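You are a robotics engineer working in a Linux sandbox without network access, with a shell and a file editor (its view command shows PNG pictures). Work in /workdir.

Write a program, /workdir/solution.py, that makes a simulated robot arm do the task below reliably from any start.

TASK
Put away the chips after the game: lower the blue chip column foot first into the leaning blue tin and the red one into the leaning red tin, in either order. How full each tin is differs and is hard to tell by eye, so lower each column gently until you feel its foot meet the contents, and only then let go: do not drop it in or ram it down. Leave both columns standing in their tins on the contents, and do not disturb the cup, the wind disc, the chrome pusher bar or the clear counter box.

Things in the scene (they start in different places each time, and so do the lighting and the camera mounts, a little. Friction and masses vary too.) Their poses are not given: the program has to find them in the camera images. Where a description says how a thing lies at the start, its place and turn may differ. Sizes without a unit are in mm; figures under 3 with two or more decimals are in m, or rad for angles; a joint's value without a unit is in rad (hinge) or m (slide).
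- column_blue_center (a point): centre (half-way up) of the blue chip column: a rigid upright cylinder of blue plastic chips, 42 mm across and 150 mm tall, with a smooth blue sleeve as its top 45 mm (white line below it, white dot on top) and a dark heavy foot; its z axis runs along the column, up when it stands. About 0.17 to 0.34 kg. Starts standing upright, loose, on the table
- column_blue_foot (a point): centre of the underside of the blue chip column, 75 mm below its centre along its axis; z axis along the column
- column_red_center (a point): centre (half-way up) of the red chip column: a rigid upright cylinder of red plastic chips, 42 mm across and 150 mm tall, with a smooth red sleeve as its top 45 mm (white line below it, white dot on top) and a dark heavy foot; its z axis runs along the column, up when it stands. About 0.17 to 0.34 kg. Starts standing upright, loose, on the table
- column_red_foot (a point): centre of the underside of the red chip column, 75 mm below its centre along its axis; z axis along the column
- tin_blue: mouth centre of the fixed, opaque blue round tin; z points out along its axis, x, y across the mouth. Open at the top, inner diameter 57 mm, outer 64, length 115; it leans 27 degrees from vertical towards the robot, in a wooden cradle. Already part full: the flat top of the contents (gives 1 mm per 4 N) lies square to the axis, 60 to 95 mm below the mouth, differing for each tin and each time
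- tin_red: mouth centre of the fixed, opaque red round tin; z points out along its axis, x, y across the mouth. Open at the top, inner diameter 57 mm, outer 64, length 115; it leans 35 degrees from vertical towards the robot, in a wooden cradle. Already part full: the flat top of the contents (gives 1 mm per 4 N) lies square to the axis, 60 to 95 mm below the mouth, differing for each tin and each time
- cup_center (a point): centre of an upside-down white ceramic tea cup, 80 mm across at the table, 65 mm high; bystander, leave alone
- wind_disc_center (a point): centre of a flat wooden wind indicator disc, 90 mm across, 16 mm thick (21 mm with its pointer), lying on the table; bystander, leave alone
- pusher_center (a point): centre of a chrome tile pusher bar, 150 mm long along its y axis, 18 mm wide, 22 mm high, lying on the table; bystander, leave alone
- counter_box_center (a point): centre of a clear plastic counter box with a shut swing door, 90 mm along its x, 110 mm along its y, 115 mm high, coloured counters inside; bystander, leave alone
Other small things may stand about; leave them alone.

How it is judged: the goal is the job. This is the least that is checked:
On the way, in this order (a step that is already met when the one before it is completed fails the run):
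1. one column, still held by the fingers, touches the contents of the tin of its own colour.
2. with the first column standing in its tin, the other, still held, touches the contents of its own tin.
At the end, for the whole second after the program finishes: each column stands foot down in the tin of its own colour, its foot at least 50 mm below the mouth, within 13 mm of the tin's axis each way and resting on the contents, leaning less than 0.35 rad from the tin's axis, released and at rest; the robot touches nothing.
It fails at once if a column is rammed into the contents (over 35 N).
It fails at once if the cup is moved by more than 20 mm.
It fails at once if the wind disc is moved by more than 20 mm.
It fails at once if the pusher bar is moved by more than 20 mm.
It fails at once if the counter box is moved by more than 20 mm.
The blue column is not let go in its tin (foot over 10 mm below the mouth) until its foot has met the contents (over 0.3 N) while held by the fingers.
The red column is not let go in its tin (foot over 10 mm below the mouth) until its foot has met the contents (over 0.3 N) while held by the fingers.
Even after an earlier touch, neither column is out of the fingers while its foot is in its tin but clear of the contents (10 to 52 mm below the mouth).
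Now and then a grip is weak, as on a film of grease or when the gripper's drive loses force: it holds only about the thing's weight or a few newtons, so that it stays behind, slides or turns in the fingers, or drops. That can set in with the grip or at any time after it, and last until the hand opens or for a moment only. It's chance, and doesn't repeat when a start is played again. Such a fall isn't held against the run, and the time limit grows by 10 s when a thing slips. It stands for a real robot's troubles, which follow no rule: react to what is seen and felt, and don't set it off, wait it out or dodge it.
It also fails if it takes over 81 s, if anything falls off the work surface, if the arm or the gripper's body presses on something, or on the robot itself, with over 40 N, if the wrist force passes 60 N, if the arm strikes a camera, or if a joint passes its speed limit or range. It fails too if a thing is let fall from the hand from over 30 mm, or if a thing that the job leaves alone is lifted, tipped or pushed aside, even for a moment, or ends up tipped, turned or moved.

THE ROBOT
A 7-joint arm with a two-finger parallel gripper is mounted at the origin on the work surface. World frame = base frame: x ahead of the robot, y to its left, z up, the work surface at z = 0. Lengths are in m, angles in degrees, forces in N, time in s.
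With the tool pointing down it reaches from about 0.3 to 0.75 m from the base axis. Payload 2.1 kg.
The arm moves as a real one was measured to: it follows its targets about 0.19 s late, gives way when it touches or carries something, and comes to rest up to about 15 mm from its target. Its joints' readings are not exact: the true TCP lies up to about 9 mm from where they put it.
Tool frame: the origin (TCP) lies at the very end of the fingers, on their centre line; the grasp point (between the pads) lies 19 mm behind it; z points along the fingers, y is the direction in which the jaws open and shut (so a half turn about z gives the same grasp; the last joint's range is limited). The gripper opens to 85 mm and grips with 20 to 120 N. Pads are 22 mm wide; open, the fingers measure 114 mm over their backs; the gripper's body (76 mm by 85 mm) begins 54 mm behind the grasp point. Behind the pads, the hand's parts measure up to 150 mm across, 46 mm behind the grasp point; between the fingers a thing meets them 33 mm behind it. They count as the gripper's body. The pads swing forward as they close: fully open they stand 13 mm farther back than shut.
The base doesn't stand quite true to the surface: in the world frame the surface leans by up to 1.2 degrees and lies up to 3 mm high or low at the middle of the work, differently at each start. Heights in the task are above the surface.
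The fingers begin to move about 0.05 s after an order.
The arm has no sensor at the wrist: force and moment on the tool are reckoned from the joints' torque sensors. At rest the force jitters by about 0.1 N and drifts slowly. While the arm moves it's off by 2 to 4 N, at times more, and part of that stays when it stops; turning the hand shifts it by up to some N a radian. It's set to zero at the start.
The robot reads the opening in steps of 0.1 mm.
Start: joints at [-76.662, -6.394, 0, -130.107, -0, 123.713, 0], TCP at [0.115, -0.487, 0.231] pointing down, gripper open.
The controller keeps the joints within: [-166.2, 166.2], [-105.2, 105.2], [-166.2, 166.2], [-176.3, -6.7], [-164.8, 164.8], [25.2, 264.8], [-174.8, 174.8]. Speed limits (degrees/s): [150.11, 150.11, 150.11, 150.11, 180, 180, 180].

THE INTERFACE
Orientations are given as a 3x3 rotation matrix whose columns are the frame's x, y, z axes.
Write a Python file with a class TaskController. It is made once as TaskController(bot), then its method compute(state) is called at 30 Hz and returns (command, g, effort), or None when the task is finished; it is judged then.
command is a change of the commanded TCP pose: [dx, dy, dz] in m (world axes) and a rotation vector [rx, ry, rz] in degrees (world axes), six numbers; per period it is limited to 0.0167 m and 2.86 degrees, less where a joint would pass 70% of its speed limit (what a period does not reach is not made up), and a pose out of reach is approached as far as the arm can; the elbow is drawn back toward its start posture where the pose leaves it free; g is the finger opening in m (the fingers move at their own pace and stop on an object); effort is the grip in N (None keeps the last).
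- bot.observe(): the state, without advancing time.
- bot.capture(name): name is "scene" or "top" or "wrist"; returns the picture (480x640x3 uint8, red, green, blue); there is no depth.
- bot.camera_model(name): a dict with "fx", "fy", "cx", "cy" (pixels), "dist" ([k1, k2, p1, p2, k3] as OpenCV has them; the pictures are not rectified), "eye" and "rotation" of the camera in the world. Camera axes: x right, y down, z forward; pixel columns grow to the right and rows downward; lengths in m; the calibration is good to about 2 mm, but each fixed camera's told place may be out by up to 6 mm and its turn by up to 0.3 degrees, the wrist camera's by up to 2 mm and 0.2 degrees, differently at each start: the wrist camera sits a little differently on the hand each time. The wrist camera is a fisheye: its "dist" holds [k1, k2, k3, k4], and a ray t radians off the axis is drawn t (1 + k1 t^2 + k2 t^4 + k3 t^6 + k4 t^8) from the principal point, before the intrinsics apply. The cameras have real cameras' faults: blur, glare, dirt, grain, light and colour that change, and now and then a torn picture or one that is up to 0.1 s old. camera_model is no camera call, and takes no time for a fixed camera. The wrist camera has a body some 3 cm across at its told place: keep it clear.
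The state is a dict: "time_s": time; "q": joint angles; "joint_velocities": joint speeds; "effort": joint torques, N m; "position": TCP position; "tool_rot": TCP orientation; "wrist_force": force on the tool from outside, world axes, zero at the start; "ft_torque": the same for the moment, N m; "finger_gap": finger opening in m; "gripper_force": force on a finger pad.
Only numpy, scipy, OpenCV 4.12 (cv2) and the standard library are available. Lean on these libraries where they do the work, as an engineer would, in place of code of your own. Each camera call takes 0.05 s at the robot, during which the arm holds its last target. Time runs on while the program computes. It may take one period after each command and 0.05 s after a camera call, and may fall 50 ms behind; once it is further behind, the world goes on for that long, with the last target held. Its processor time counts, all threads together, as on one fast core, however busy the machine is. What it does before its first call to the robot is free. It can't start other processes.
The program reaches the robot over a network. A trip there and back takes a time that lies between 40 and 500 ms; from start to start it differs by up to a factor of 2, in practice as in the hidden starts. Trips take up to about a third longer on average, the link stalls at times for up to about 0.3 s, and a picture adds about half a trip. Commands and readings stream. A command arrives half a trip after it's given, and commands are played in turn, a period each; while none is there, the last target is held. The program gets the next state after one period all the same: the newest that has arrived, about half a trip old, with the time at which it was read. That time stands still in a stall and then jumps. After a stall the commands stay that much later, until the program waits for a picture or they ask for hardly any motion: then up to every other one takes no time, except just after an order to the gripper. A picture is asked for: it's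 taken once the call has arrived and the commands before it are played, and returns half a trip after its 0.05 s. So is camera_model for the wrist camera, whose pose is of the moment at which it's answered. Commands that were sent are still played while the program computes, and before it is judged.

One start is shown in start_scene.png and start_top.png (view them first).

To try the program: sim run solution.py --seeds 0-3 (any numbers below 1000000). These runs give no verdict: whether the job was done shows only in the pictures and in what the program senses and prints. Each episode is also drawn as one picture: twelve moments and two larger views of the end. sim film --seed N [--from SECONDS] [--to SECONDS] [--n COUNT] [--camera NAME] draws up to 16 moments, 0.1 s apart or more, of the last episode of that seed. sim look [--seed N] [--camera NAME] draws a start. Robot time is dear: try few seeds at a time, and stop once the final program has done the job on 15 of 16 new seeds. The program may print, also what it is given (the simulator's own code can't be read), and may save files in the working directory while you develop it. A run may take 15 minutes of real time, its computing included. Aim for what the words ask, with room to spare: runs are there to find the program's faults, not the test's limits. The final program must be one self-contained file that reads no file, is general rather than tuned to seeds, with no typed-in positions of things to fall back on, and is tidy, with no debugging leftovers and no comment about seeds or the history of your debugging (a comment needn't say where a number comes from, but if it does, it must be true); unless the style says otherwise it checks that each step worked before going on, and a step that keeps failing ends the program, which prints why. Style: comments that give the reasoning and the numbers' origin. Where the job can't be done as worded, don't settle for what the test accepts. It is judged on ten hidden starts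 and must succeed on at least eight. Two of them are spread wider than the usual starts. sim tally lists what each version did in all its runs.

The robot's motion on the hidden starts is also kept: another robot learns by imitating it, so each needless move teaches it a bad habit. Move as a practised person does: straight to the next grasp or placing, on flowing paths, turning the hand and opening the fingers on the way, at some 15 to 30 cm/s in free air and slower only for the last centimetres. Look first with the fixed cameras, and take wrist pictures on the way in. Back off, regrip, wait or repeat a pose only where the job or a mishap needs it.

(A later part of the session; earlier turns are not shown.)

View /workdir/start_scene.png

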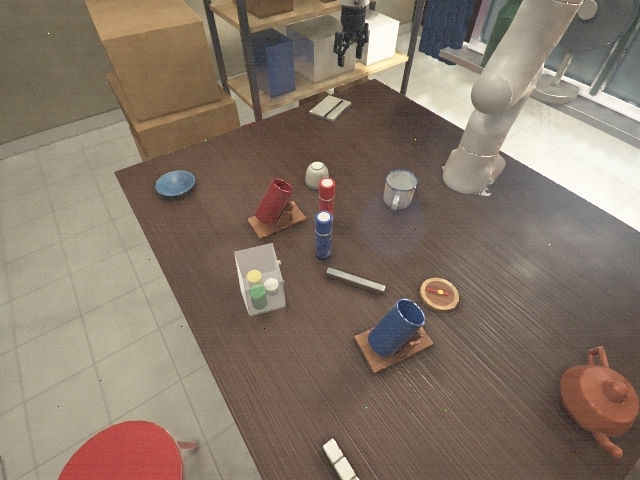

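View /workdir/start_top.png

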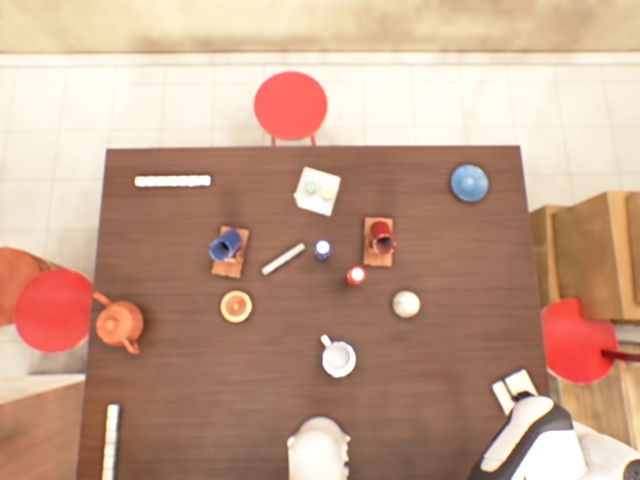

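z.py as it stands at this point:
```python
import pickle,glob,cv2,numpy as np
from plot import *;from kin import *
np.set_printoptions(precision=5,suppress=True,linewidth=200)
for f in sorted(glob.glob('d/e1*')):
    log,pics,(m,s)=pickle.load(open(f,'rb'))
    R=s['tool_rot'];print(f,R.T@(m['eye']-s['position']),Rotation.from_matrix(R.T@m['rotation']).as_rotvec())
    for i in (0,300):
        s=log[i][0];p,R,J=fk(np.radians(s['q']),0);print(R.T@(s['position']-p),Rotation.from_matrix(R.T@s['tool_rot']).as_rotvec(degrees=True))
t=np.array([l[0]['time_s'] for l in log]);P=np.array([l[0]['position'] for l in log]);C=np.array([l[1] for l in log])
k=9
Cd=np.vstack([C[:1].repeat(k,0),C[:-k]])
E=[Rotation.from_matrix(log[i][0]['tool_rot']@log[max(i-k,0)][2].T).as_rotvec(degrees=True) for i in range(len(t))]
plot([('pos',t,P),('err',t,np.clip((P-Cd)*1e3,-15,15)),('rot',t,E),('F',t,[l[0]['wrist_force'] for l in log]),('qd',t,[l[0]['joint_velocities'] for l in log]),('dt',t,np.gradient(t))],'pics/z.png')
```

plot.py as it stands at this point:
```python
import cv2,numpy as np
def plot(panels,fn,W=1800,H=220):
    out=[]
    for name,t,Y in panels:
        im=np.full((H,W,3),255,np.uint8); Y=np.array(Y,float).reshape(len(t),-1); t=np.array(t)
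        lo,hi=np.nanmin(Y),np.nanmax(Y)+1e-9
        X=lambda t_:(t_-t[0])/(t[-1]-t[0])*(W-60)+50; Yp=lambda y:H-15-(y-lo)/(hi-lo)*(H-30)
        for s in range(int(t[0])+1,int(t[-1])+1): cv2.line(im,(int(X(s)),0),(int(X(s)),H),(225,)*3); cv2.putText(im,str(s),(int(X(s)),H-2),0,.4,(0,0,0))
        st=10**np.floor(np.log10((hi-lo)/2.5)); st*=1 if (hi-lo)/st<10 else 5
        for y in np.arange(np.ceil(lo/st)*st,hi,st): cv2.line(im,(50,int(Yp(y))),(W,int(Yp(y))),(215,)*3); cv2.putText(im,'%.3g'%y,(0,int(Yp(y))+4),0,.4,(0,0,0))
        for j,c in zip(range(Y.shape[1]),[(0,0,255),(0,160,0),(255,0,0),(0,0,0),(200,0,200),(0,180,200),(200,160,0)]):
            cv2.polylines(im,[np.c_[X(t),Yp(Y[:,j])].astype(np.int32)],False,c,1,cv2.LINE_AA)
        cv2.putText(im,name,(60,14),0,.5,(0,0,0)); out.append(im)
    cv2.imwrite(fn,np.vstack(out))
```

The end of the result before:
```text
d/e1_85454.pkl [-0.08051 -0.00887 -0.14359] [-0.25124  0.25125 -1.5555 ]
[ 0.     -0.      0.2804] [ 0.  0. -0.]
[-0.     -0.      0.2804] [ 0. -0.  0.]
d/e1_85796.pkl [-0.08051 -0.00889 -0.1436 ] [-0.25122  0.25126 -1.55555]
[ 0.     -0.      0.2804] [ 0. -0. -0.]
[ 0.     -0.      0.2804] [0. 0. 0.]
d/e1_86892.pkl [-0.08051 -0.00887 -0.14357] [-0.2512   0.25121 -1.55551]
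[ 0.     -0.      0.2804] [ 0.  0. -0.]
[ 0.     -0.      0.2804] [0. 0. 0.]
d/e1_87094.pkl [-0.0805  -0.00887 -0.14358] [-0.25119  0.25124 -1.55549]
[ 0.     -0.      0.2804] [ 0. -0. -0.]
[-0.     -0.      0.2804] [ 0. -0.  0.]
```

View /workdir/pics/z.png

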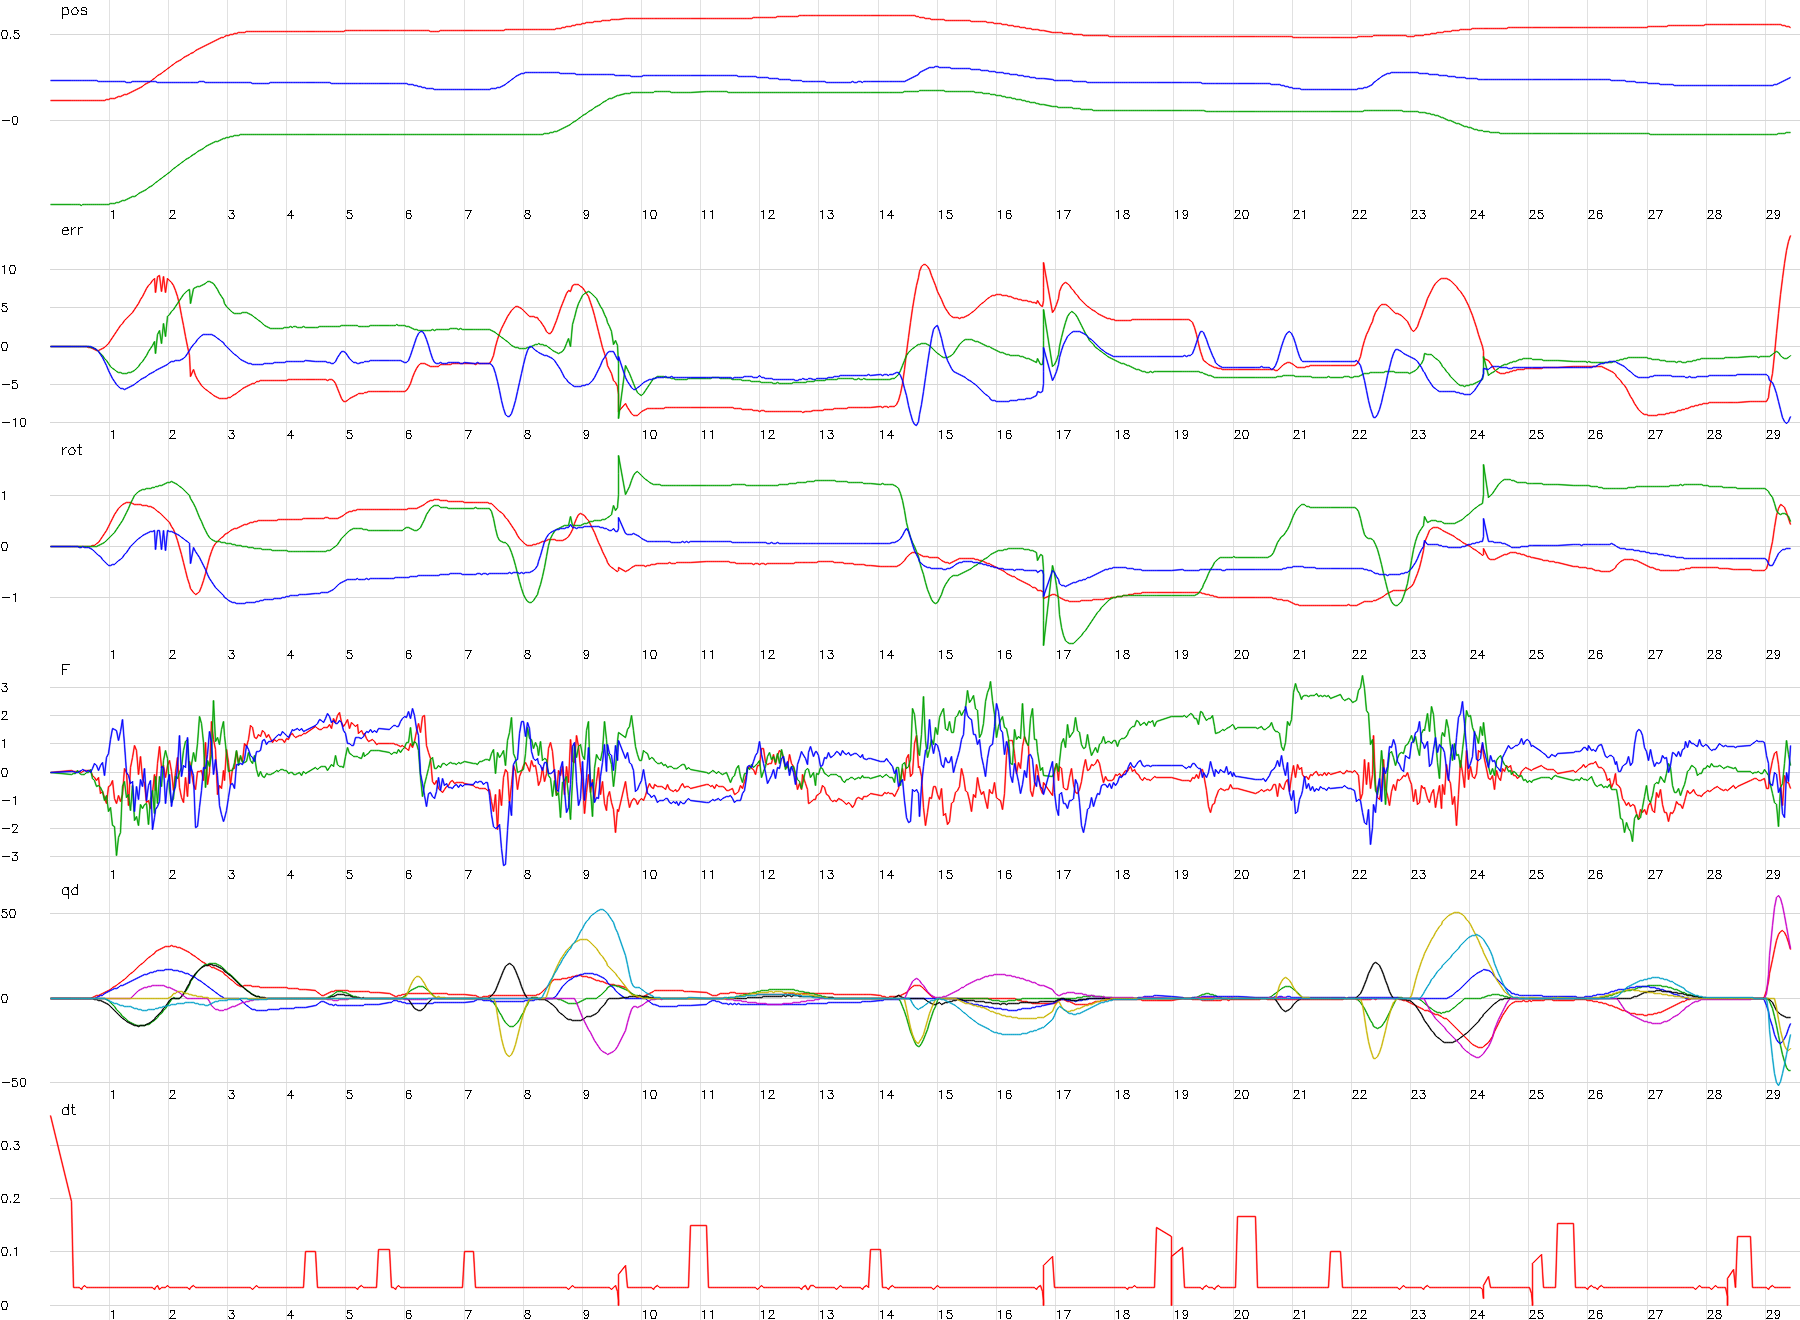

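```bash
cd /workdir; cat > z.py <<'E'
import pickle,glob,cv2,numpy as np
L=[pickle.load(open(f,'rb'))[1] for f in sorted(glob.glob('d/e1*'))]
rows=[[],[],[],[]]
for k,i in ((0,0),(0,2),(0,5),(0,7),(3,5),(3,7)):
    im=L[k][i][1][170:390,200:400,::-1]; rows[0].append(im)
    f=cv2.GaussianBlur(im.astype(np.float32),(0,0),1.2); hp=f-cv2.GaussianBlur(f,(0,0),8)
    rows[1].append(np.clip(128+hp*15,0,255).astype(np.uint8))
for k,i in ((0,3),(0,8),(1,8),(2,3),(2,8),(3,8)):
    rows[2].append(cv2.resize(L[k][i][1][185:317,255:375,::-1],(200,220),interpolation=cv2.INTER_CUBIC))
    rows[3].append(cv2.resize(L[k][i+1][1][185:317,255:375,::-1],(200,220),interpolation=cv2.INTER_CUBIC))
cv2.imwrite('pics/z.png',cv2.resize(np.vstack([np.hstack(r) for r in rows]),None,fx=1.5,fy=1.5))
E
python3 z.py
```

View /workdir/pics/z.png

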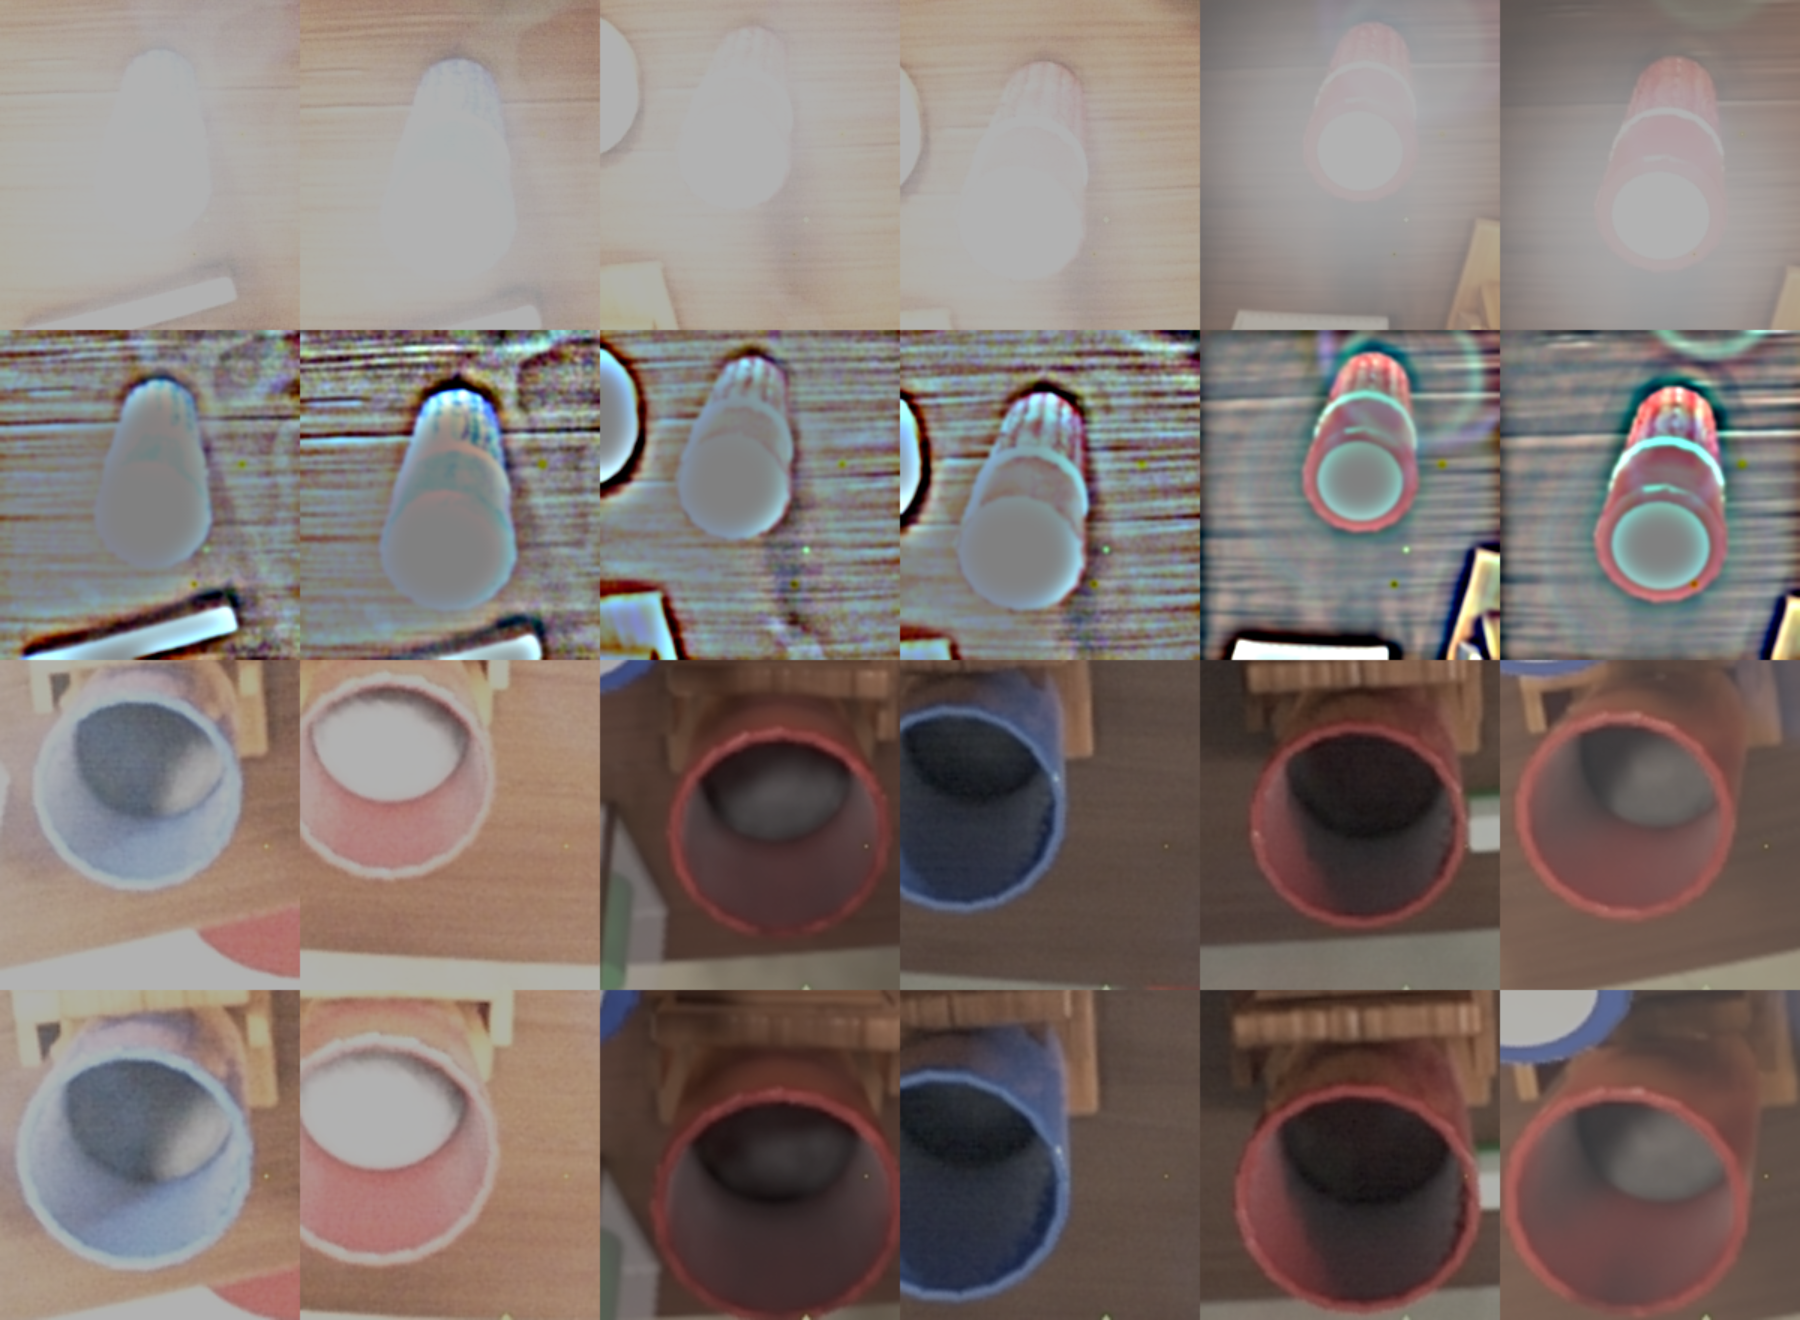

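```bash
cd /workdir; cat > solution.py <<'E'
"""Put the two chip columns into their leaning tins."""
from collections import deque, namedtuple

import cv2
import numpy as np
from scipy.optimize import least_squares
from scipy.spatial.transform import Rotation

cv2.setNumThreads(1)

DT = 1 / 30
UP = np.array([0.0, 0.0, 1.0])
COL_R, COL_L, SLEEVE = 0.021, 0.150, 0.045
DOT_R = 0.015
TIN_R, TIN_BORE, TIN_L = 0.032, 0.0285, 0.115
LEAN = {"blue": np.radians(27), "red": np.radians(35)}
MOUTH_Z = {"blue": 0.125, "red": 0.118}
GRIP_DEPTH = 0.035
OPEN, EFFORT = 0.075, 90
LAG = 0.27


class Cylinder(namedtuple("Cylinder", "top axis radius length")):
    """Centre of the upper end and unit axis pointing out of it; both may be stacks of hypotheses."""

    @property
    def foot(self):
        return self.top - self.length * self.axis

    def distance(self, points):
        along = (points - self.top) @ self.axis
        side = np.linalg.norm(points - self.top - along[..., None] * self.axis, axis=-1) - self.radius
        end = np.maximum(along, -self.length - along)
        return np.hypot(np.maximum(side, 0), np.maximum(end, 0)) + np.minimum(np.maximum(side, end), 0)

    def to_world(self, p, rot):
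        return self._replace(top=p + rot @ self.top, axis=rot @ self.axis)

    def to_tool(self, p, rot):
        return self._replace(top=(self.top - p) @ rot, axis=self.axis @ rot)


def unit(v):
    return v / (np.linalg.norm(v, axis=-1, keepdims=True) + 1e-12)


def dot(a, b):
    return (a * b).sum(-1, keepdims=True)


def across(v, axis):
    return v - dot(v, axis) * axis


def turn(rotvec):
    return Rotation.from_rotvec(rotvec).as_matrix()


def turn_between(rot0, rot1):
    return Rotation.from_matrix(rot1 @ rot0.T).as_rotvec()


def pointing(z, yaw):
    y = unit(np.cross(z, [np.cos(yaw), np.sin(yaw), 0.0]))
    return np.column_stack([np.cross(y, z), y, z])


def column_at(top, axis=UP):
    return Cylinder(top, np.broadcast_to(axis, np.shape(top)), COL_R, COL_L)


def tin_at(colour, mouth, heading):
    s, c = np.sin(LEAN[colour]), np.cos(LEAN[colour])
    axis = np.stack([-s * np.cos(heading), -s * np.sin(heading), c + 0 * heading], -1)
    return Cylinder(mouth, axis, TIN_R, TIN_L)


def heading_of(tin):
    return np.arctan2(-tin.axis[1], -tin.axis[0])


# ---------------------------------------------------------------- vision

class View:
    def __init__(self, image, model, fisheye=False):
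        self.model, self.fisheye = model, fisheye
        self.eye, self.rot = np.array(model["eye"]), np.array(model["rotation"])
        self.size = image.shape[1::-1]
        r, g, b = cv2.split(cv2.GaussianBlur(image.astype(np.float32), (0, 0), 1.0))
        small = cv2.resize(image, None, fx=0.125, fy=0.125, interpolation=cv2.INTER_AREA)
        r0, g0, b0 = cv2.split(cv2.medianBlur(small, 51 if fisheye else 13).astype(np.float32))
        level, level0 = (r + g + b) / 3 + 30, (r0 + g0 + b0) / 3 + 30
        rg = (r - g) / level - cv2.resize((r0 - g0) / level0, self.size)
        bg = (b - g) / level - cv2.resize((b0 - g0) / level0, self.size)
        self.maps = {"red": np.minimum(rg, rg + 1.5 * bg) / 0.12, "blue": np.minimum(bg - rg, 2 * bg) / 0.18,
                     "white": np.minimum(np.minimum(r, g), b), "red rim": r, "blue rim": b,
                     "any": cv2.merge([0.6 * level, r - g, b - g])}
        slope = sum(cv2.transform(cv2.Sobel(self.maps["any"], -1, i, 1 - i, scale=0.25) ** 2, np.ones((1, 3)))
                    for i in (0, 1))
        self.maps["busy"] = 1.5 * cv2.blur(cv2.blur(np.sqrt(slope), (15, 15)), (15, 15)) + 0.5

    def project(self, points):
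        m, k = self.model, self.model["dist"]
        x, y, z = np.moveaxis((points - self.eye) @ self.rot, -1, 0)
        if self.fisheye:
            r = np.hypot(x, y) + 1e-12
            t = np.arctan2(r, z)
            s = t * np.polyval([*k[::-1], 1], t * t) / r
        else:
            s = np.polyval([k[4], k[1], k[0], 1], np.minimum((x * x + y * y) / (z * z), 1.5)) / z
        return np.stack([m["fx"] * x * s + m["cx"], m["fy"] * y * s + m["cy"]], -1)

    def trace(self, points, normals):
        pixels = self.project(points)
        return pixels, unit(self.project(points + 1e-4 * normals) - pixels)

    def sample(self, name, pixels):
        rows = pixels.reshape(len(pixels), -1, 2).astype(np.float32)
        values = cv2.remap(self.maps[name], rows, None, cv2.INTER_LINEAR, borderMode=cv2.BORDER_REPLICATE)
        return values.reshape(pixels.shape[:-1] + self.maps[name].shape[2:])

    def fall(self, name, pixels, step):
        drop = self.sample(name, pixels - step) - self.sample(name, pixels + step)
        if name == "any":
            drop = np.linalg.norm(drop, axis=-1)
        return drop if name in LEAN else drop / self.sample("busy", pixels)


Contour = namedtuple("Contour", "view name points normals")


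def outline(eye, body, n):
    top, axis = body.top[..., None, :], body.axis[..., None, :]
    along, side = dot(eye - top, axis), across(eye - top, axis)
    u = unit(side)
    v = np.cross(axis, u)
    graze = np.arccos(np.minimum(body.radius / (dot(side, u) + 1e-9), 1))
    s = ((np.arange(n) + 0.5) / n)[:, None]
    points, normals = [], []
    for shift, out, seen in ((0.0, axis, along > 0), (body.length, -axis, along < -body.length)):
        angle = np.where(seen, graze + s * 2 * (np.pi - graze), graze * (2 * s - 1))
        radial = np.cos(angle) * u + np.sin(angle) * v
        points.append(top - shift * axis + body.radius * radial)
        ray = points[-1] - eye
        normals.append(unit(np.abs(dot(ray, axis)) * radial + np.abs(dot(ray, radial)) * out))
    for sign in (-1, 1):
        radial = np.cos(graze) * u + sign * np.sin(graze) * v + 0 * s
        points.append(top - s * body.length * axis + body.radius * radial)
        normals.append(radial)
    return np.concatenate(points, -2), np.concatenate(normals, -2)


def arc(eye, body, depth, radius, span, n):
    top, axis = body.top[..., None, :], body.axis[..., None, :]
    u = unit(across(eye - top, axis))
    angle = np.radians(span) * ((2 * np.arange(n) + 1) / n - 1)[:, None]
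    radial = np.cos(angle) * u + np.sin(angle) * np.cross(axis, u)
    return top - depth * axis + radius * radial, radial


def support(contours, step):
    scores = []
    for view, name, points, normals in contours:
        pixels, n = view.trace(points, normals)
        scores.append(np.tanh(view.fall(name, pixels, step * n)).mean(-1))
    return np.mean(scores, 0)


def find_edges(contour, reach):
    view = contour.view
    pixels, n = view.trace(contour.points, contour.normals)
    steps = np.arange(-reach, reach + 0.01, 0.5)
    fall = view.fall(contour.name, pixels[:, None] + steps[:, None] * n[:, None], n[:, None])
    best = (fall * (1 - 0.5 * (steps / reach) ** 2)).argmax(1)
    peak = fall[np.arange(len(best)), best]
    share = np.maximum(fall - 0.6 * peak[:, None], 0) * (np.abs(steps - steps[best, None]) <= 2) + 1e-12
    offset = (share * steps).sum(1) / share.sum(1)
    weight = np.clip(peak / np.clip(np.percentile(peak, 70), 0.2, 1.5), 0, 1) ** 2
    weight *= ((pixels > 4) & (pixels < np.subtract(view.size, 5))).all(1)
    return pixels + offset[:, None] * n, n, weight


def fit(model, start, spread, reaches):
    x = np.zeros(len(start))
    eye = np.eye(len(x))
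    for reach in reaches:
        x0 = x
        stacks = model(start + (x0 + 1e-3 * np.vstack([0 * x0, eye])) * spread)
        found = [find_edges(c._replace(points=c.points[0], normals=c.normals[0]), reach) for c in stacks]
        weight = np.concatenate([w for _, _, w in found])
        misses = np.hstack([((c.view.project(c.points) - e) * n).sum(-1) for c, (e, n, _) in zip(stacks, found)])
        miss, slope = misses[0], (misses[1:] - misses[0]).T / 1e-3
        x = least_squares(lambda x: np.r_[weight * (miss + slope @ (x - x0)), x], x0,
                          jac=lambda x: np.vstack([weight[:, None] * slope, eye]),
                          loss="cauchy", f_scale=max(0.25 * reach, 0.8), max_nfev=8).x
    agreed = (np.abs(miss + slope @ (x - x0)) < 1.2) & (weight > 0.25)
    return start + x * spread, agreed.mean()


def lattice(*ranges):
    return np.stack(np.meshgrid(*ranges), -1).reshape(-1, len(ranges))


def work_area(step, z):
    return lattice(np.arange(0.25, 0.82, step), np.arange(-0.5, 0.5, step), [z])


def strongest(candidates, score, count):
    return candidates[np.argsort(-score)[:count]]


def locate_tin(views, colour):
    mouths = work_area(0.007, MOUTH_Z[colour])
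    middles = mouths - TIN_L / 2 * tin_at(colour, mouths, 0.0).axis
    mouths = strongest(mouths, sum(np.tanh(v.sample(colour, v.project(middles))) for v in views), 400)
    poses = np.vstack([np.c_[mouths, np.full(len(mouths), h)] for h in np.radians([-30, -10, 10, 30])])
    tins = tin_at(colour, poses[:, :3], poses[:, 3])
    score = support([Contour(v, colour, *outline(v.eye, tins, 5)) for v in views], 3)

    def model(x, name):
        return [Contour(v, name, *outline(v.eye, tin_at(colour, x[:, :3] + sign * x[:, 4:], x[:, 3]), 14))
                for v, sign in zip(views, (1, -1))]

    spread = np.array([0.01, 0.01, 0.003, 0.3, 0.002, 0.002, 0.002])
    x, _ = fit(lambda x: model(x, colour), np.r_[poses[score.argmax()], 0, 0, 0], spread, (5, 3, 2))
    return tin_at(colour, x[:3], x[3]), score.max()


def locate_standing(views, colour, others):
    tops = work_area(0.005, COL_L)
    tops = tops[np.min([o.distance(tops - 0.04 * UP) for o in others], 0) > 0.02]
    around = 0.03 * lattice([-1, 1], [-1, 1], [0])
    spot = sum(np.log(v.sample("white", v.project(tops)) + 30)
               - np.log(v.sample("white", v.project(tops[:, None] + around)) + 30).mean(1) for v in views)
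    columns = column_at(strongest(tops, spot, 1000))
    white = [support([Contour(v, "white", *arc(v.eye, columns, 0, DOT_R, 180, 8))], 3) for v in views]
    tint = support([Contour(v, colour, *outline(v.eye, columns, 5)) for v in views], 2)
    score = np.min(white, 0) / 2 + tint
    return column_at(columns.top[score.argmax()]), score.max()


def column_contours(view, column, n):
    return [Contour(view, "any", *outline(view.eye, column, n)),
            Contour(view, "white", *arc(view.eye, column, 0, DOT_R, 180, 2 * n))]


def sight_column(view, colour, column):
    steps = np.arange(-0.024, 0.025, 0.002)
    columns = column_at(column.top + lattice(steps, steps, [0]), column.axis)
    score = support(column_contours(view, columns, 5), 2)
    score += 0.3 * support([Contour(view, colour, *outline(view.eye, columns, 3))], 4)
    start = np.r_[columns.top[score.argmax()], 0, 0]
    rot = pointing(column.axis, 1.0)

    def posed(x):
        return column_at(x[..., :3], unit(column.axis + x[..., 3:] @ rot[:, :2].T))

    x, quality = fit(lambda x: column_contours(view, posed(x), 16), start,
                     np.array([0.01, 0.01, 0.004, 0.01, 0.01]), (5, 3, 2))
    return posed(x), quality


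def rim_contours(view, colour, tin, span, n):
    outer, radial = arc(view.eye, tin, 0, TIN_R, span, n)
    inner = outer - (TIN_R - TIN_BORE) * radial
    return [Contour(view, colour + " rim", outer, radial), Contour(view, colour + " rim", inner, -radial)]


def sight_tin(view, colour, tin):
    steps = np.arange(-0.024, 0.025, 0.0015)
    mouths = tin.top + lattice(steps, steps, [0]) @ pointing(tin.axis, 0.0).T
    score = support(rim_contours(view, colour, tin._replace(top=mouths), 110, 16), 1.5)
    x, quality = fit(lambda x: rim_contours(view, colour, tin._replace(top=x), 110, 40),
                     mouths[score.argmax()], np.full(3, 0.005), (3, 2, 2))
    return tin._replace(top=x), quality


# ---------------------------------------------------------------- planning

def hand_spheres(gap):
    half = [(0, gap / 2 + 0.006, -0.014, 0.014), (0, gap / 2 + 0.008, -0.036, 0.016), (0, 0.052, -0.065, 0.024)]
    return np.array(half + [(x, -y, z, r) for x, y, z, r in half]
                    + [(0, 0, -0.105, 0.048), (0, 0, -0.16, 0.048), (-0.081, -0.009, -0.144, 0.025)])


def column_spheres(held):
    centres = np.linspace(held.top, held.foot + COL_R / 2 * held.axis, 6)
    return np.c_[centres, np.full(6, COL_R + 0.002)]


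def clearance(spheres, p, rot, obstacles):
    centres = p[..., None, :] + spheres[:, :3] @ np.swapaxes(rot, -1, -2)
    return min((o.distance(centres) - spheres[:, 3]).min() for o in obstacles)


def grasp_pose(column, yaw):
    return column.top - GRIP_DEPTH * column.axis, pointing(-column.axis, yaw)


def tin_pose(tin, held, roll, depth):
    rot = turn(roll * tin.axis) @ pointing(-tin.axis, heading_of(tin))
    rot = Rotation.align_vectors(tin.axis, rot @ held.axis)[0].as_matrix() @ rot
    return tin.top - depth * tin.axis - rot @ held.foot, rot


HELD = column_at(np.array([0, 0, -GRIP_DEPTH]), -UP)


def crowding(room):
    return (max(0.02 - room, 0) / 0.005) ** 2


def best_yaw(column, liked, obstacles):
    spheres = hand_spheres(OPEN)
    return min((crowding(clearance(spheres, *grasp_pose(column, liked + a), obstacles)) + abs(a), liked + a)
               for a in np.radians(np.arange(-90, 91, 15)))


def best_roll(tin, obstacles):
    spheres = np.vstack([hand_spheres(OPEN), column_spheres(HELD)])
    return min((crowding(min(clearance(spheres, *tin_pose(tin, HELD, a, d), obstacles) for d in (0.095, 0.03, -0.06)))
                + 2 * abs(a), a) for a in np.radians(np.arange(-45, 46, 15)))


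def stowed(tin, depth):
    axis = unit(tin.axis + 0.0075 / depth * unit(across(-UP, tin.axis)))
    return column_at(tin.top - depth * tin.axis + COL_L * axis, axis)


def swing(start, end, tip, leave, arrive, bulge):
    (p0, rot0), (p1, rot1) = start, end
    a, d = p0 + rot0 @ tip, p1 + rot1 @ tip
    b, c = a + leave, d + arrive
    k = min(0.3 * np.linalg.norm(c - b), 0.05)
    b1, c1 = b + k * unit(leave) + bulge * UP, c + k * unit(arrive) + bulge * UP
    u = np.linspace(0, 1, 60)[:, None]
    curve = (1 - u) ** 3 * b + 3 * u * (1 - u) ** 2 * b1 + 3 * u * u * (1 - u) * c1 + u ** 3 * c
    tips = np.vstack([np.linspace(a, b, 15, endpoint=False), curve, np.linspace(c, d, 16)[1:]])
    share = np.r_[np.zeros(15), (3 * u ** 2 - 2 * u ** 3)[:, 0], np.ones(15)]
    rots = turn(share[:, None] * turn_between(rot0, rot1)) @ rot0
    return tips - rots @ tip, rots


def timed(ps, rots, speed, v0, v1, accel=0.7):
    turned = Rotation.from_matrix(rots @ rots[0].T).as_rotvec()
    path = np.hstack([ps, 0.2 * turned])
    path = path[np.r_[True, np.linalg.norm(np.diff(path, axis=0), axis=1) > 1e-7]]
    ds = np.linalg.norm(np.diff(path, axis=0), axis=1)
    bend = np.linalg.norm(np.diff(unit(np.diff(path, axis=0)), axis=0), axis=1) / ((ds[1:] + ds[:-1]) / 2)
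    limit = np.r_[v0, np.minimum(speed, np.sqrt(1.5 * accel / (bend + 1e-6))), v1]
    s = np.r_[0, np.cumsum(ds)]
    v = np.sqrt((limit ** 2 + 2 * accel * np.abs(s[:, None] - s)).min(1))
    t = np.r_[0, np.cumsum(2 * ds / (v[1:] + v[:-1]))]
    ticks = np.linspace(0, t[-1], int(np.ceil(t[-1] / DT)) + 1)[1:]
    path = np.column_stack([np.interp(ticks, t, c) for c in path.T])
    return zip(path[:, :3], turn(path[:, 3:] / 0.2) @ rots[0])


# ---------------------------------------------------------------- control

class GiveUp(Exception):
    pass


class TaskController:
    def __init__(self, bot):
        self.bot = bot
        self.state = bot.observe()
        self.p, self.rot = self.pose()
        self.sent = deque([(-1.0, self.p, self.rot)], maxlen=40)
        self.gap = 0.085
        self.fresh = True
        self.script = self.job()

    def compute(self, state):
        self.fresh = state["time_s"] > self.state["time_s"]
        self.state = state
        try:
            p, rot = next(self.script)
        except StopIteration:
            return None
        except GiveUp as reason:
            print("Stopping:", reason)
            return None
        move, spin = p - self.p, turn_between(self.rot, rot)
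        scale = 1 / max(1, np.linalg.norm(move) / 0.016, np.linalg.norm(spin) / 0.048)
        self.p, self.rot = self.p + scale * move, turn(scale * spin) @ self.rot
        self.sent.append((state["time_s"], self.p, self.rot))
        return np.r_[scale * move, np.degrees(scale * spin)], self.gap, EFFORT

    def pose(self):
        return np.array(self.state["position"]), np.array(self.state["tool_rot"])

    def lagged_target(self):
        due = self.state["time_s"] - LAG
        return next(((p, rot) for t, p, rot in reversed(self.sent) if t <= due), self.sent[0][1:])

    def fixed_views(self):
        return [View(self.bot.capture(name), self.bot.camera_model(name)) for name in ("scene", "top")]

    def wrist_view(self):
        image = self.bot.capture("wrist")
        self.state = self.bot.observe()
        p, rot = self.pose()
        model = dict(self.lens, eye=p + rot @ self.lens["eye"], rotation=rot @ self.lens["rotation"])
        return View(image, model, fisheye=True)

    def hold(self, seconds):
        for _ in range(round(seconds / DT)):
            yield self.p, self.rot

    def travel(self, end, tip, leave, arrive, spheres, obstacles, margin):
        for bulge in np.arange(0, 0.16, 0.015):
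            ps, rots = swing((self.p, self.rot), end, tip, leave, arrive, bulge)
            ends = min(clearance(spheres, ps[i], rots[i], obstacles) for i in (15, -16))
            if clearance(spheres, ps[15:-15], rots[15:-15], obstacles) > min(margin, ends - 0.004):
                break
        yield from timed(ps, rots, 0.28, 0.01, 0.01)

    def steer(self, tip, goal, rot, down, pace):
        """Slide the tool point tip along the line through goal; pace(to_go, off) gives the speed or None."""
        ahead = (self.p + self.rot @ tip - goal) @ down
        shift = across(self.p + self.rot @ tip - goal, down)
        twist = turn_between(rot, self.rot)
        speed = 0.0
        while True:
            p_now, rot_now = self.pose()
            error = p_now + rot_now @ tip - goal
            wanted = pace(-(error @ down), -ahead, np.linalg.norm(across(error, down)))
            if wanted is None:
                return
            if self.fresh:
                p_old, rot_old = self.lagged_target()
                sag = across(p_now + rot_now @ tip - p_old - rot_old @ tip, down)
                shift += 0.17 * (-sag - 0.4 * across(error, down) - shift)
                twist += 0.12 * (turn_between(rot_now, rot_old) - twist)
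                speed = min(wanted, speed + 0.5 * DT)
                ahead += speed * DT
            target = turn(twist) @ rot
            yield goal + ahead * down + shift - target @ tip, target

    def survey(self):
        views = self.fixed_views()
        self.lens = dict(self.bot.camera_model("wrist"))
        self.state = self.bot.observe()
        p, rot = self.pose()
        self.lens.update(eye=(self.lens["eye"] - p) @ rot, rotation=rot.T @ self.lens["rotation"])
        self.tins = {c: locate_tin(views, c)[0] for c in LEAN}
        self.columns = {c: locate_standing(views, c, self.tins.values())[0] for c in LEAN}

    def order(self):
        def cost(colours):
            columns, here, total = dict(self.columns), self.p, 0.0
            for c in colours:
                column, tin = columns.pop(c), self.tins[c]
                total += best_yaw(column, heading_of(tin), [*columns.values(), *self.tins.values()])[0]
                total += best_roll(tin, list(columns.values()))[0]
                total += 3 * (np.linalg.norm(column.top - here) + np.linalg.norm(tin.top - column.top))
                columns[c], here = stowed(tin, 0.06), tin.top
            return total
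        return min((("blue", "red"), ("red", "blue")), key=cost)

    def job(self):
        self.survey()
        leave = np.zeros(3)
        for colour in self.order():
            other = next(c for c in LEAN if c != colour)
            tin, column = self.tins[colour], self.columns[colour]
            things = [self.columns[other], *self.tins.values()]
            yaw = best_yaw(column, heading_of(tin), things)[1]
            p, rot = grasp_pose(column, yaw)
            self.gap = OPEN
            yield from self.travel((p + 0.075 * UP, rot), np.zeros(3), leave, 0.015 * UP, hand_spheres(OPEN),
                                   things + [column], 0.03)
            yield from self.hold(0.1)
            seen, quality = sight_column(self.wrist_view(), colour, column)
            print(colour, "col", (seen.top - column.top).round(4), seen.axis.round(3), round(quality, 2), round(np.degrees(yaw)))
            column = seen
            p, rot = grasp_pose(column, yaw)

            def descend(to_go, lead, off):
                if to_go < 0.003:
                    return None
                return 0.0 if lead < -0.006 else np.clip(3 * lead + 0.02, 0.02, 0.11)
            yield from self.steer(np.zeros(3), p, rot, -UP, descend)
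            self.gap = 0.0
            while self.state["gripper_force"] < 30 and self.state["finger_gap"] > 0.03:
                yield self.p, self.rot
            yield from self.hold(0.1)
            held = column.to_tool(*self.pose())
            print("held", held.top.round(4), held.axis.round(3), self.state["finger_gap"], self.state["gripper_force"])
            held = column_at(held.top * [1, 0, 1], unit(held.axis * [1, 0, 1]))
            roll = best_roll(tin, [self.columns[other]])[1]
            yield from self.travel(tin_pose(tin, held, roll, -0.06), held.foot, 0.125 * UP, 0.01 * tin.axis,
                                   np.vstack([hand_spheres(0.042), column_spheres(held)]), things, 0.035)
            yield from self.hold(0.1)
            self.held = held
            seen, quality = sight_tin(self.wrist_view(), colour, tin)
            print(colour, "tin", (seen.top - tin.top).round(4), round(quality, 2), roll)
            tin = self.tins[colour] = seen
            forces = []

            def lower(to_go, lead, off):
                force = self.state["wrist_force"] @ tin.axis
                if self.fresh:
                    forces.append(force)
                if len(forces) > 12 and force - np.median(forces[-40:-6]) > 7 or to_go < -0.105:
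                    print("contact", round(-to_go, 4), round(-lead, 4), round(off, 4))
                    return None
                if lead > -0.005:
                    return np.clip(2.5 * (lead - 0.008), 0.04 if off < 0.0035 else 0.0, 0.08)
                return 0.05 if lead > -0.05 else 0.025
            yield from self.steer(held.foot, tin.top, tin_pose(tin, held, roll, 0)[1], -tin.axis, lower)
            yield from self.hold(0.5)
            self.wrist_view()
            self.gap = OPEN
            while self.state["finger_gap"] < 0.06:
                yield self.p, self.rot
            self.columns[colour] = stowed(tin, 0.06)
            leave = 0.06 * tin.axis
        yield from timed(np.linspace(self.p, self.p + 1.3 * leave, 20), np.array([self.rot] * 20), 0.2, 0.01, 0.01)
        yield from self.hold(0.3)
        self.wrist_view()
E
cat > devwrap.py <<'E'

import pickle as _pk
_Base=TaskController
class _Bot:
    def __init__(s,b,o): s.b=b; s.o=o
    def observe(s): return s.b.observe()
    def camera_model(s,n): return s.b.camera_model(n)
    def capture(s,n):
        im=s.b.capture(n); o=s.o
        o.put(('pic',n,im,s.b.observe(),s.b.camera_model(n) if n!='wrist' else getattr(o,'lens',None),
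               {k:{c:tuple(v) for c,v in getattr(o,k,{}).items()} for k in ('tins','columns')},tuple(getattr(o,'held',None) or ())))
        return im
class TaskController(_Base):
    def __init__(s,bot):
        s._id=int(bot.camera_model('scene')['eye'][0]*1e6); print('id',s._id)
        s._f=open('/workdir/d/r_%d.pkl'%s._id,'wb',buffering=0)
        super().__init__(_Bot(bot,s))
    def put(s,x): s._f.write(_pk.dumps(x))
    def compute(s,st):
        r=super().compute(st); s.put(('st',st,s.p,s.rot,s.gap)); return r
E
cat > go.sh <<'E'
cat solution.py devwrap.py > x.py; sim run x.py --seeds $1 | tee -a runs.log | grep -v drawn
E
cat > ld.py <<'E'
import pickle,glob,re,numpy as np,cv2
np.set_printoptions(precision=4,suppress=True,linewidth=200)
def ids():
    return {int(a):b for a,b in re.findall(r'seed (\d+): (?:(?!seed).)*?\n +id (\d+)',open('runs.log').read(),re.S)}
def load(seed):
    f=open('d/r_%s.pkl'%ids()[seed],'rb');o=[]
    while True:
        try:o.append(pickle.load(f))
        except Exception: break
    return [x[1:] for x in o if x[0]=='st'],[x[1:] for x in o if x[0]=='pic']
E
cat > pl.py <<'E'
import sys;from ld import *;from plot import *
from scipy.spatial.transform import Rotation
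L,P=load(int(sys.argv[1]))
if len(sys.argv)>2: L=[l for l in L if float(sys.argv[2])<l[0]['time_s']<float(sys.argv[3])]
g=lambda k:np.array([l[0][k] for l in L]);t=g('time_s');R=g('tool_rot');p=g('position');C=np.array([l[1] for l in L])
Cd=np.column_stack([np.interp(t-.27,t,c) for c in C.T]);tl=lambda v:np.einsum('nij,ni->nj',R,v)
v=np.column_stack([np.gradient(c,t+np.arange(len(t))*1e-6) for c in p.T])
plot([('pos',t,p),('speed',t,np.clip(np.linalg.norm(v,axis=1),0,.4)),('err tool',t,np.clip(tl(p-Cd)*1e3,-20,20)),('F tool',t,tl(g('wrist_force'))),('T tool',t,tl(g('ft_torque'))),('gap, gf',t,np.c_[g('finger_gap')*1e3,g('gripper_force')])],'pics/z.png',H=190)
E
sh go.sh 0-3
```

```text
seed 0: ran (22.12 s, 0.12 s of it while the program computed)
  peaks (forces smoothed over 0.04 s; joint_speed as a share of its limit): {'wrist_N': 18.0, 'joint_speed': 0.47}
  printed:
    id 854543
    red col [0.0159 0.0017 0.0036] [ 0.004 -0.006  1.   ] 0.45 10
    held [-0.0014  0.0007 -0.0374] [-0.001 -0.003 -1.   ] 0.04032 91.45749092102051
    red tin [ 0.0013  0.0072 -0.0012] 0.41 0.0
    contact -0.0225 -0.0177 0.0027
    blue col [ 0.0102 -0.0007  0.0005] [-0.04   0.006  0.999] 0.61 -13
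    held [ 0.      0.0009 -0.0362] [-0. -0. -1.] 0.040446 90.82663893699646
    blue tin [ 0.0041 -0.0005  0.0181] 0.38 0.0
    contact 0.0715 0.083 0.0006
seed 1: ran (23.97 s, 0.13 s of it while the program computed)
  peaks (forces smoothed over 0.04 s; joint_speed as a share of its limit): {'wrist_N': 11.53, 'joint_speed': 0.51}
  printed:
    id 868920
    blue col [ 0.0067 -0.015  -0.0005] [-0.002  0.013  1.   ] 0.98 17
    held [-0.0003  0.     -0.037 ] [-0.001 -0.002 -1.   ] 0.040446 90.07286310195923
    blue tin [ 0.0094 -0.0113  0.0042] 0.52 0.0
    contact 0.0935 0.1067 0.0015
    red col [ 0.0132 -0.0101 -0.0009] [-0.016  0.012  1.   ] 0.96 -3
    held [-0.0006  0.0003 -0.04  ] [ 0.002  0.004 -1.   ] 0.040446 89.80742454528809
    red tin [-0.0256 -0.0037  0.0138] 0.41 0.0
    contact 0.0096 0.0184 0.0008
seed 2: ran (20.11 s, 0.12 s of it while the program computed)
  peaks (forces smoothed over 0.04 s; joint_speed as a share of its limit): {'wrist_N': 18.84, 'joint_speed': 0.46}
  printed:
    id 870949
    blue col [ 0.0045 -0.0107 -0.0037] [-0.026  0.     1.   ] 0.98 -8
    held [-0.0004 -0.0001 -0.0363] [ 0.001  0.003 -1.   ] 0.040446 90.662841796875
    blue tin [0.0015 0.0035 0.0223] 0.5 0.0
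    contact 0.0191 0.0272 0.0027
    red col [ 0.0087 -0.007   0.0017] [-0.032  0.005  0.999] 0.92 -17
    held [-0.0013 -0.0001 -0.0364] [ 0.    -0.002 -1.   ] 0.04032 91.19953751564026
    red tin [ 0.0124 -0.0172  0.015 ] 0.41 0.0
    contact -0.022 -0.0163 0.0055
seed 3: ran (21.09 s, 0.12 s of it while the program computed)
  peaks (forces smoothed over 0.04 s; joint_speed as a share of its limit): {'wrist_N': 12.26, 'joint_speed': 0.4}
  printed:
    id 857967
    blue col [ 0.0043 -0.0044 -0.002 ] [-0.046  0.008  0.999] 1.0 2
    held [-0.0011  0.0004 -0.0364] [ 0.001  0.003 -1.   ] 0.040446 90.94486355781555
    blue tin [-0.0032 -0.0026  0.0123] 0.49 0.0
    contact 0.0137 0.0237 0.0006
    red col [ 0.0041 -0.009  -0.003 ] [-0.04   0.013  0.999] 0.97 -7
    held [-0.0009  0.0005 -0.0371] [ 0.     0.001 -1.   ] 0.04032 91.106436252594
    red tin [-0.0057  0.007   0.0219] 0.5 0.0
    contact 0.0181 0.0291 0.0017
4 run
```

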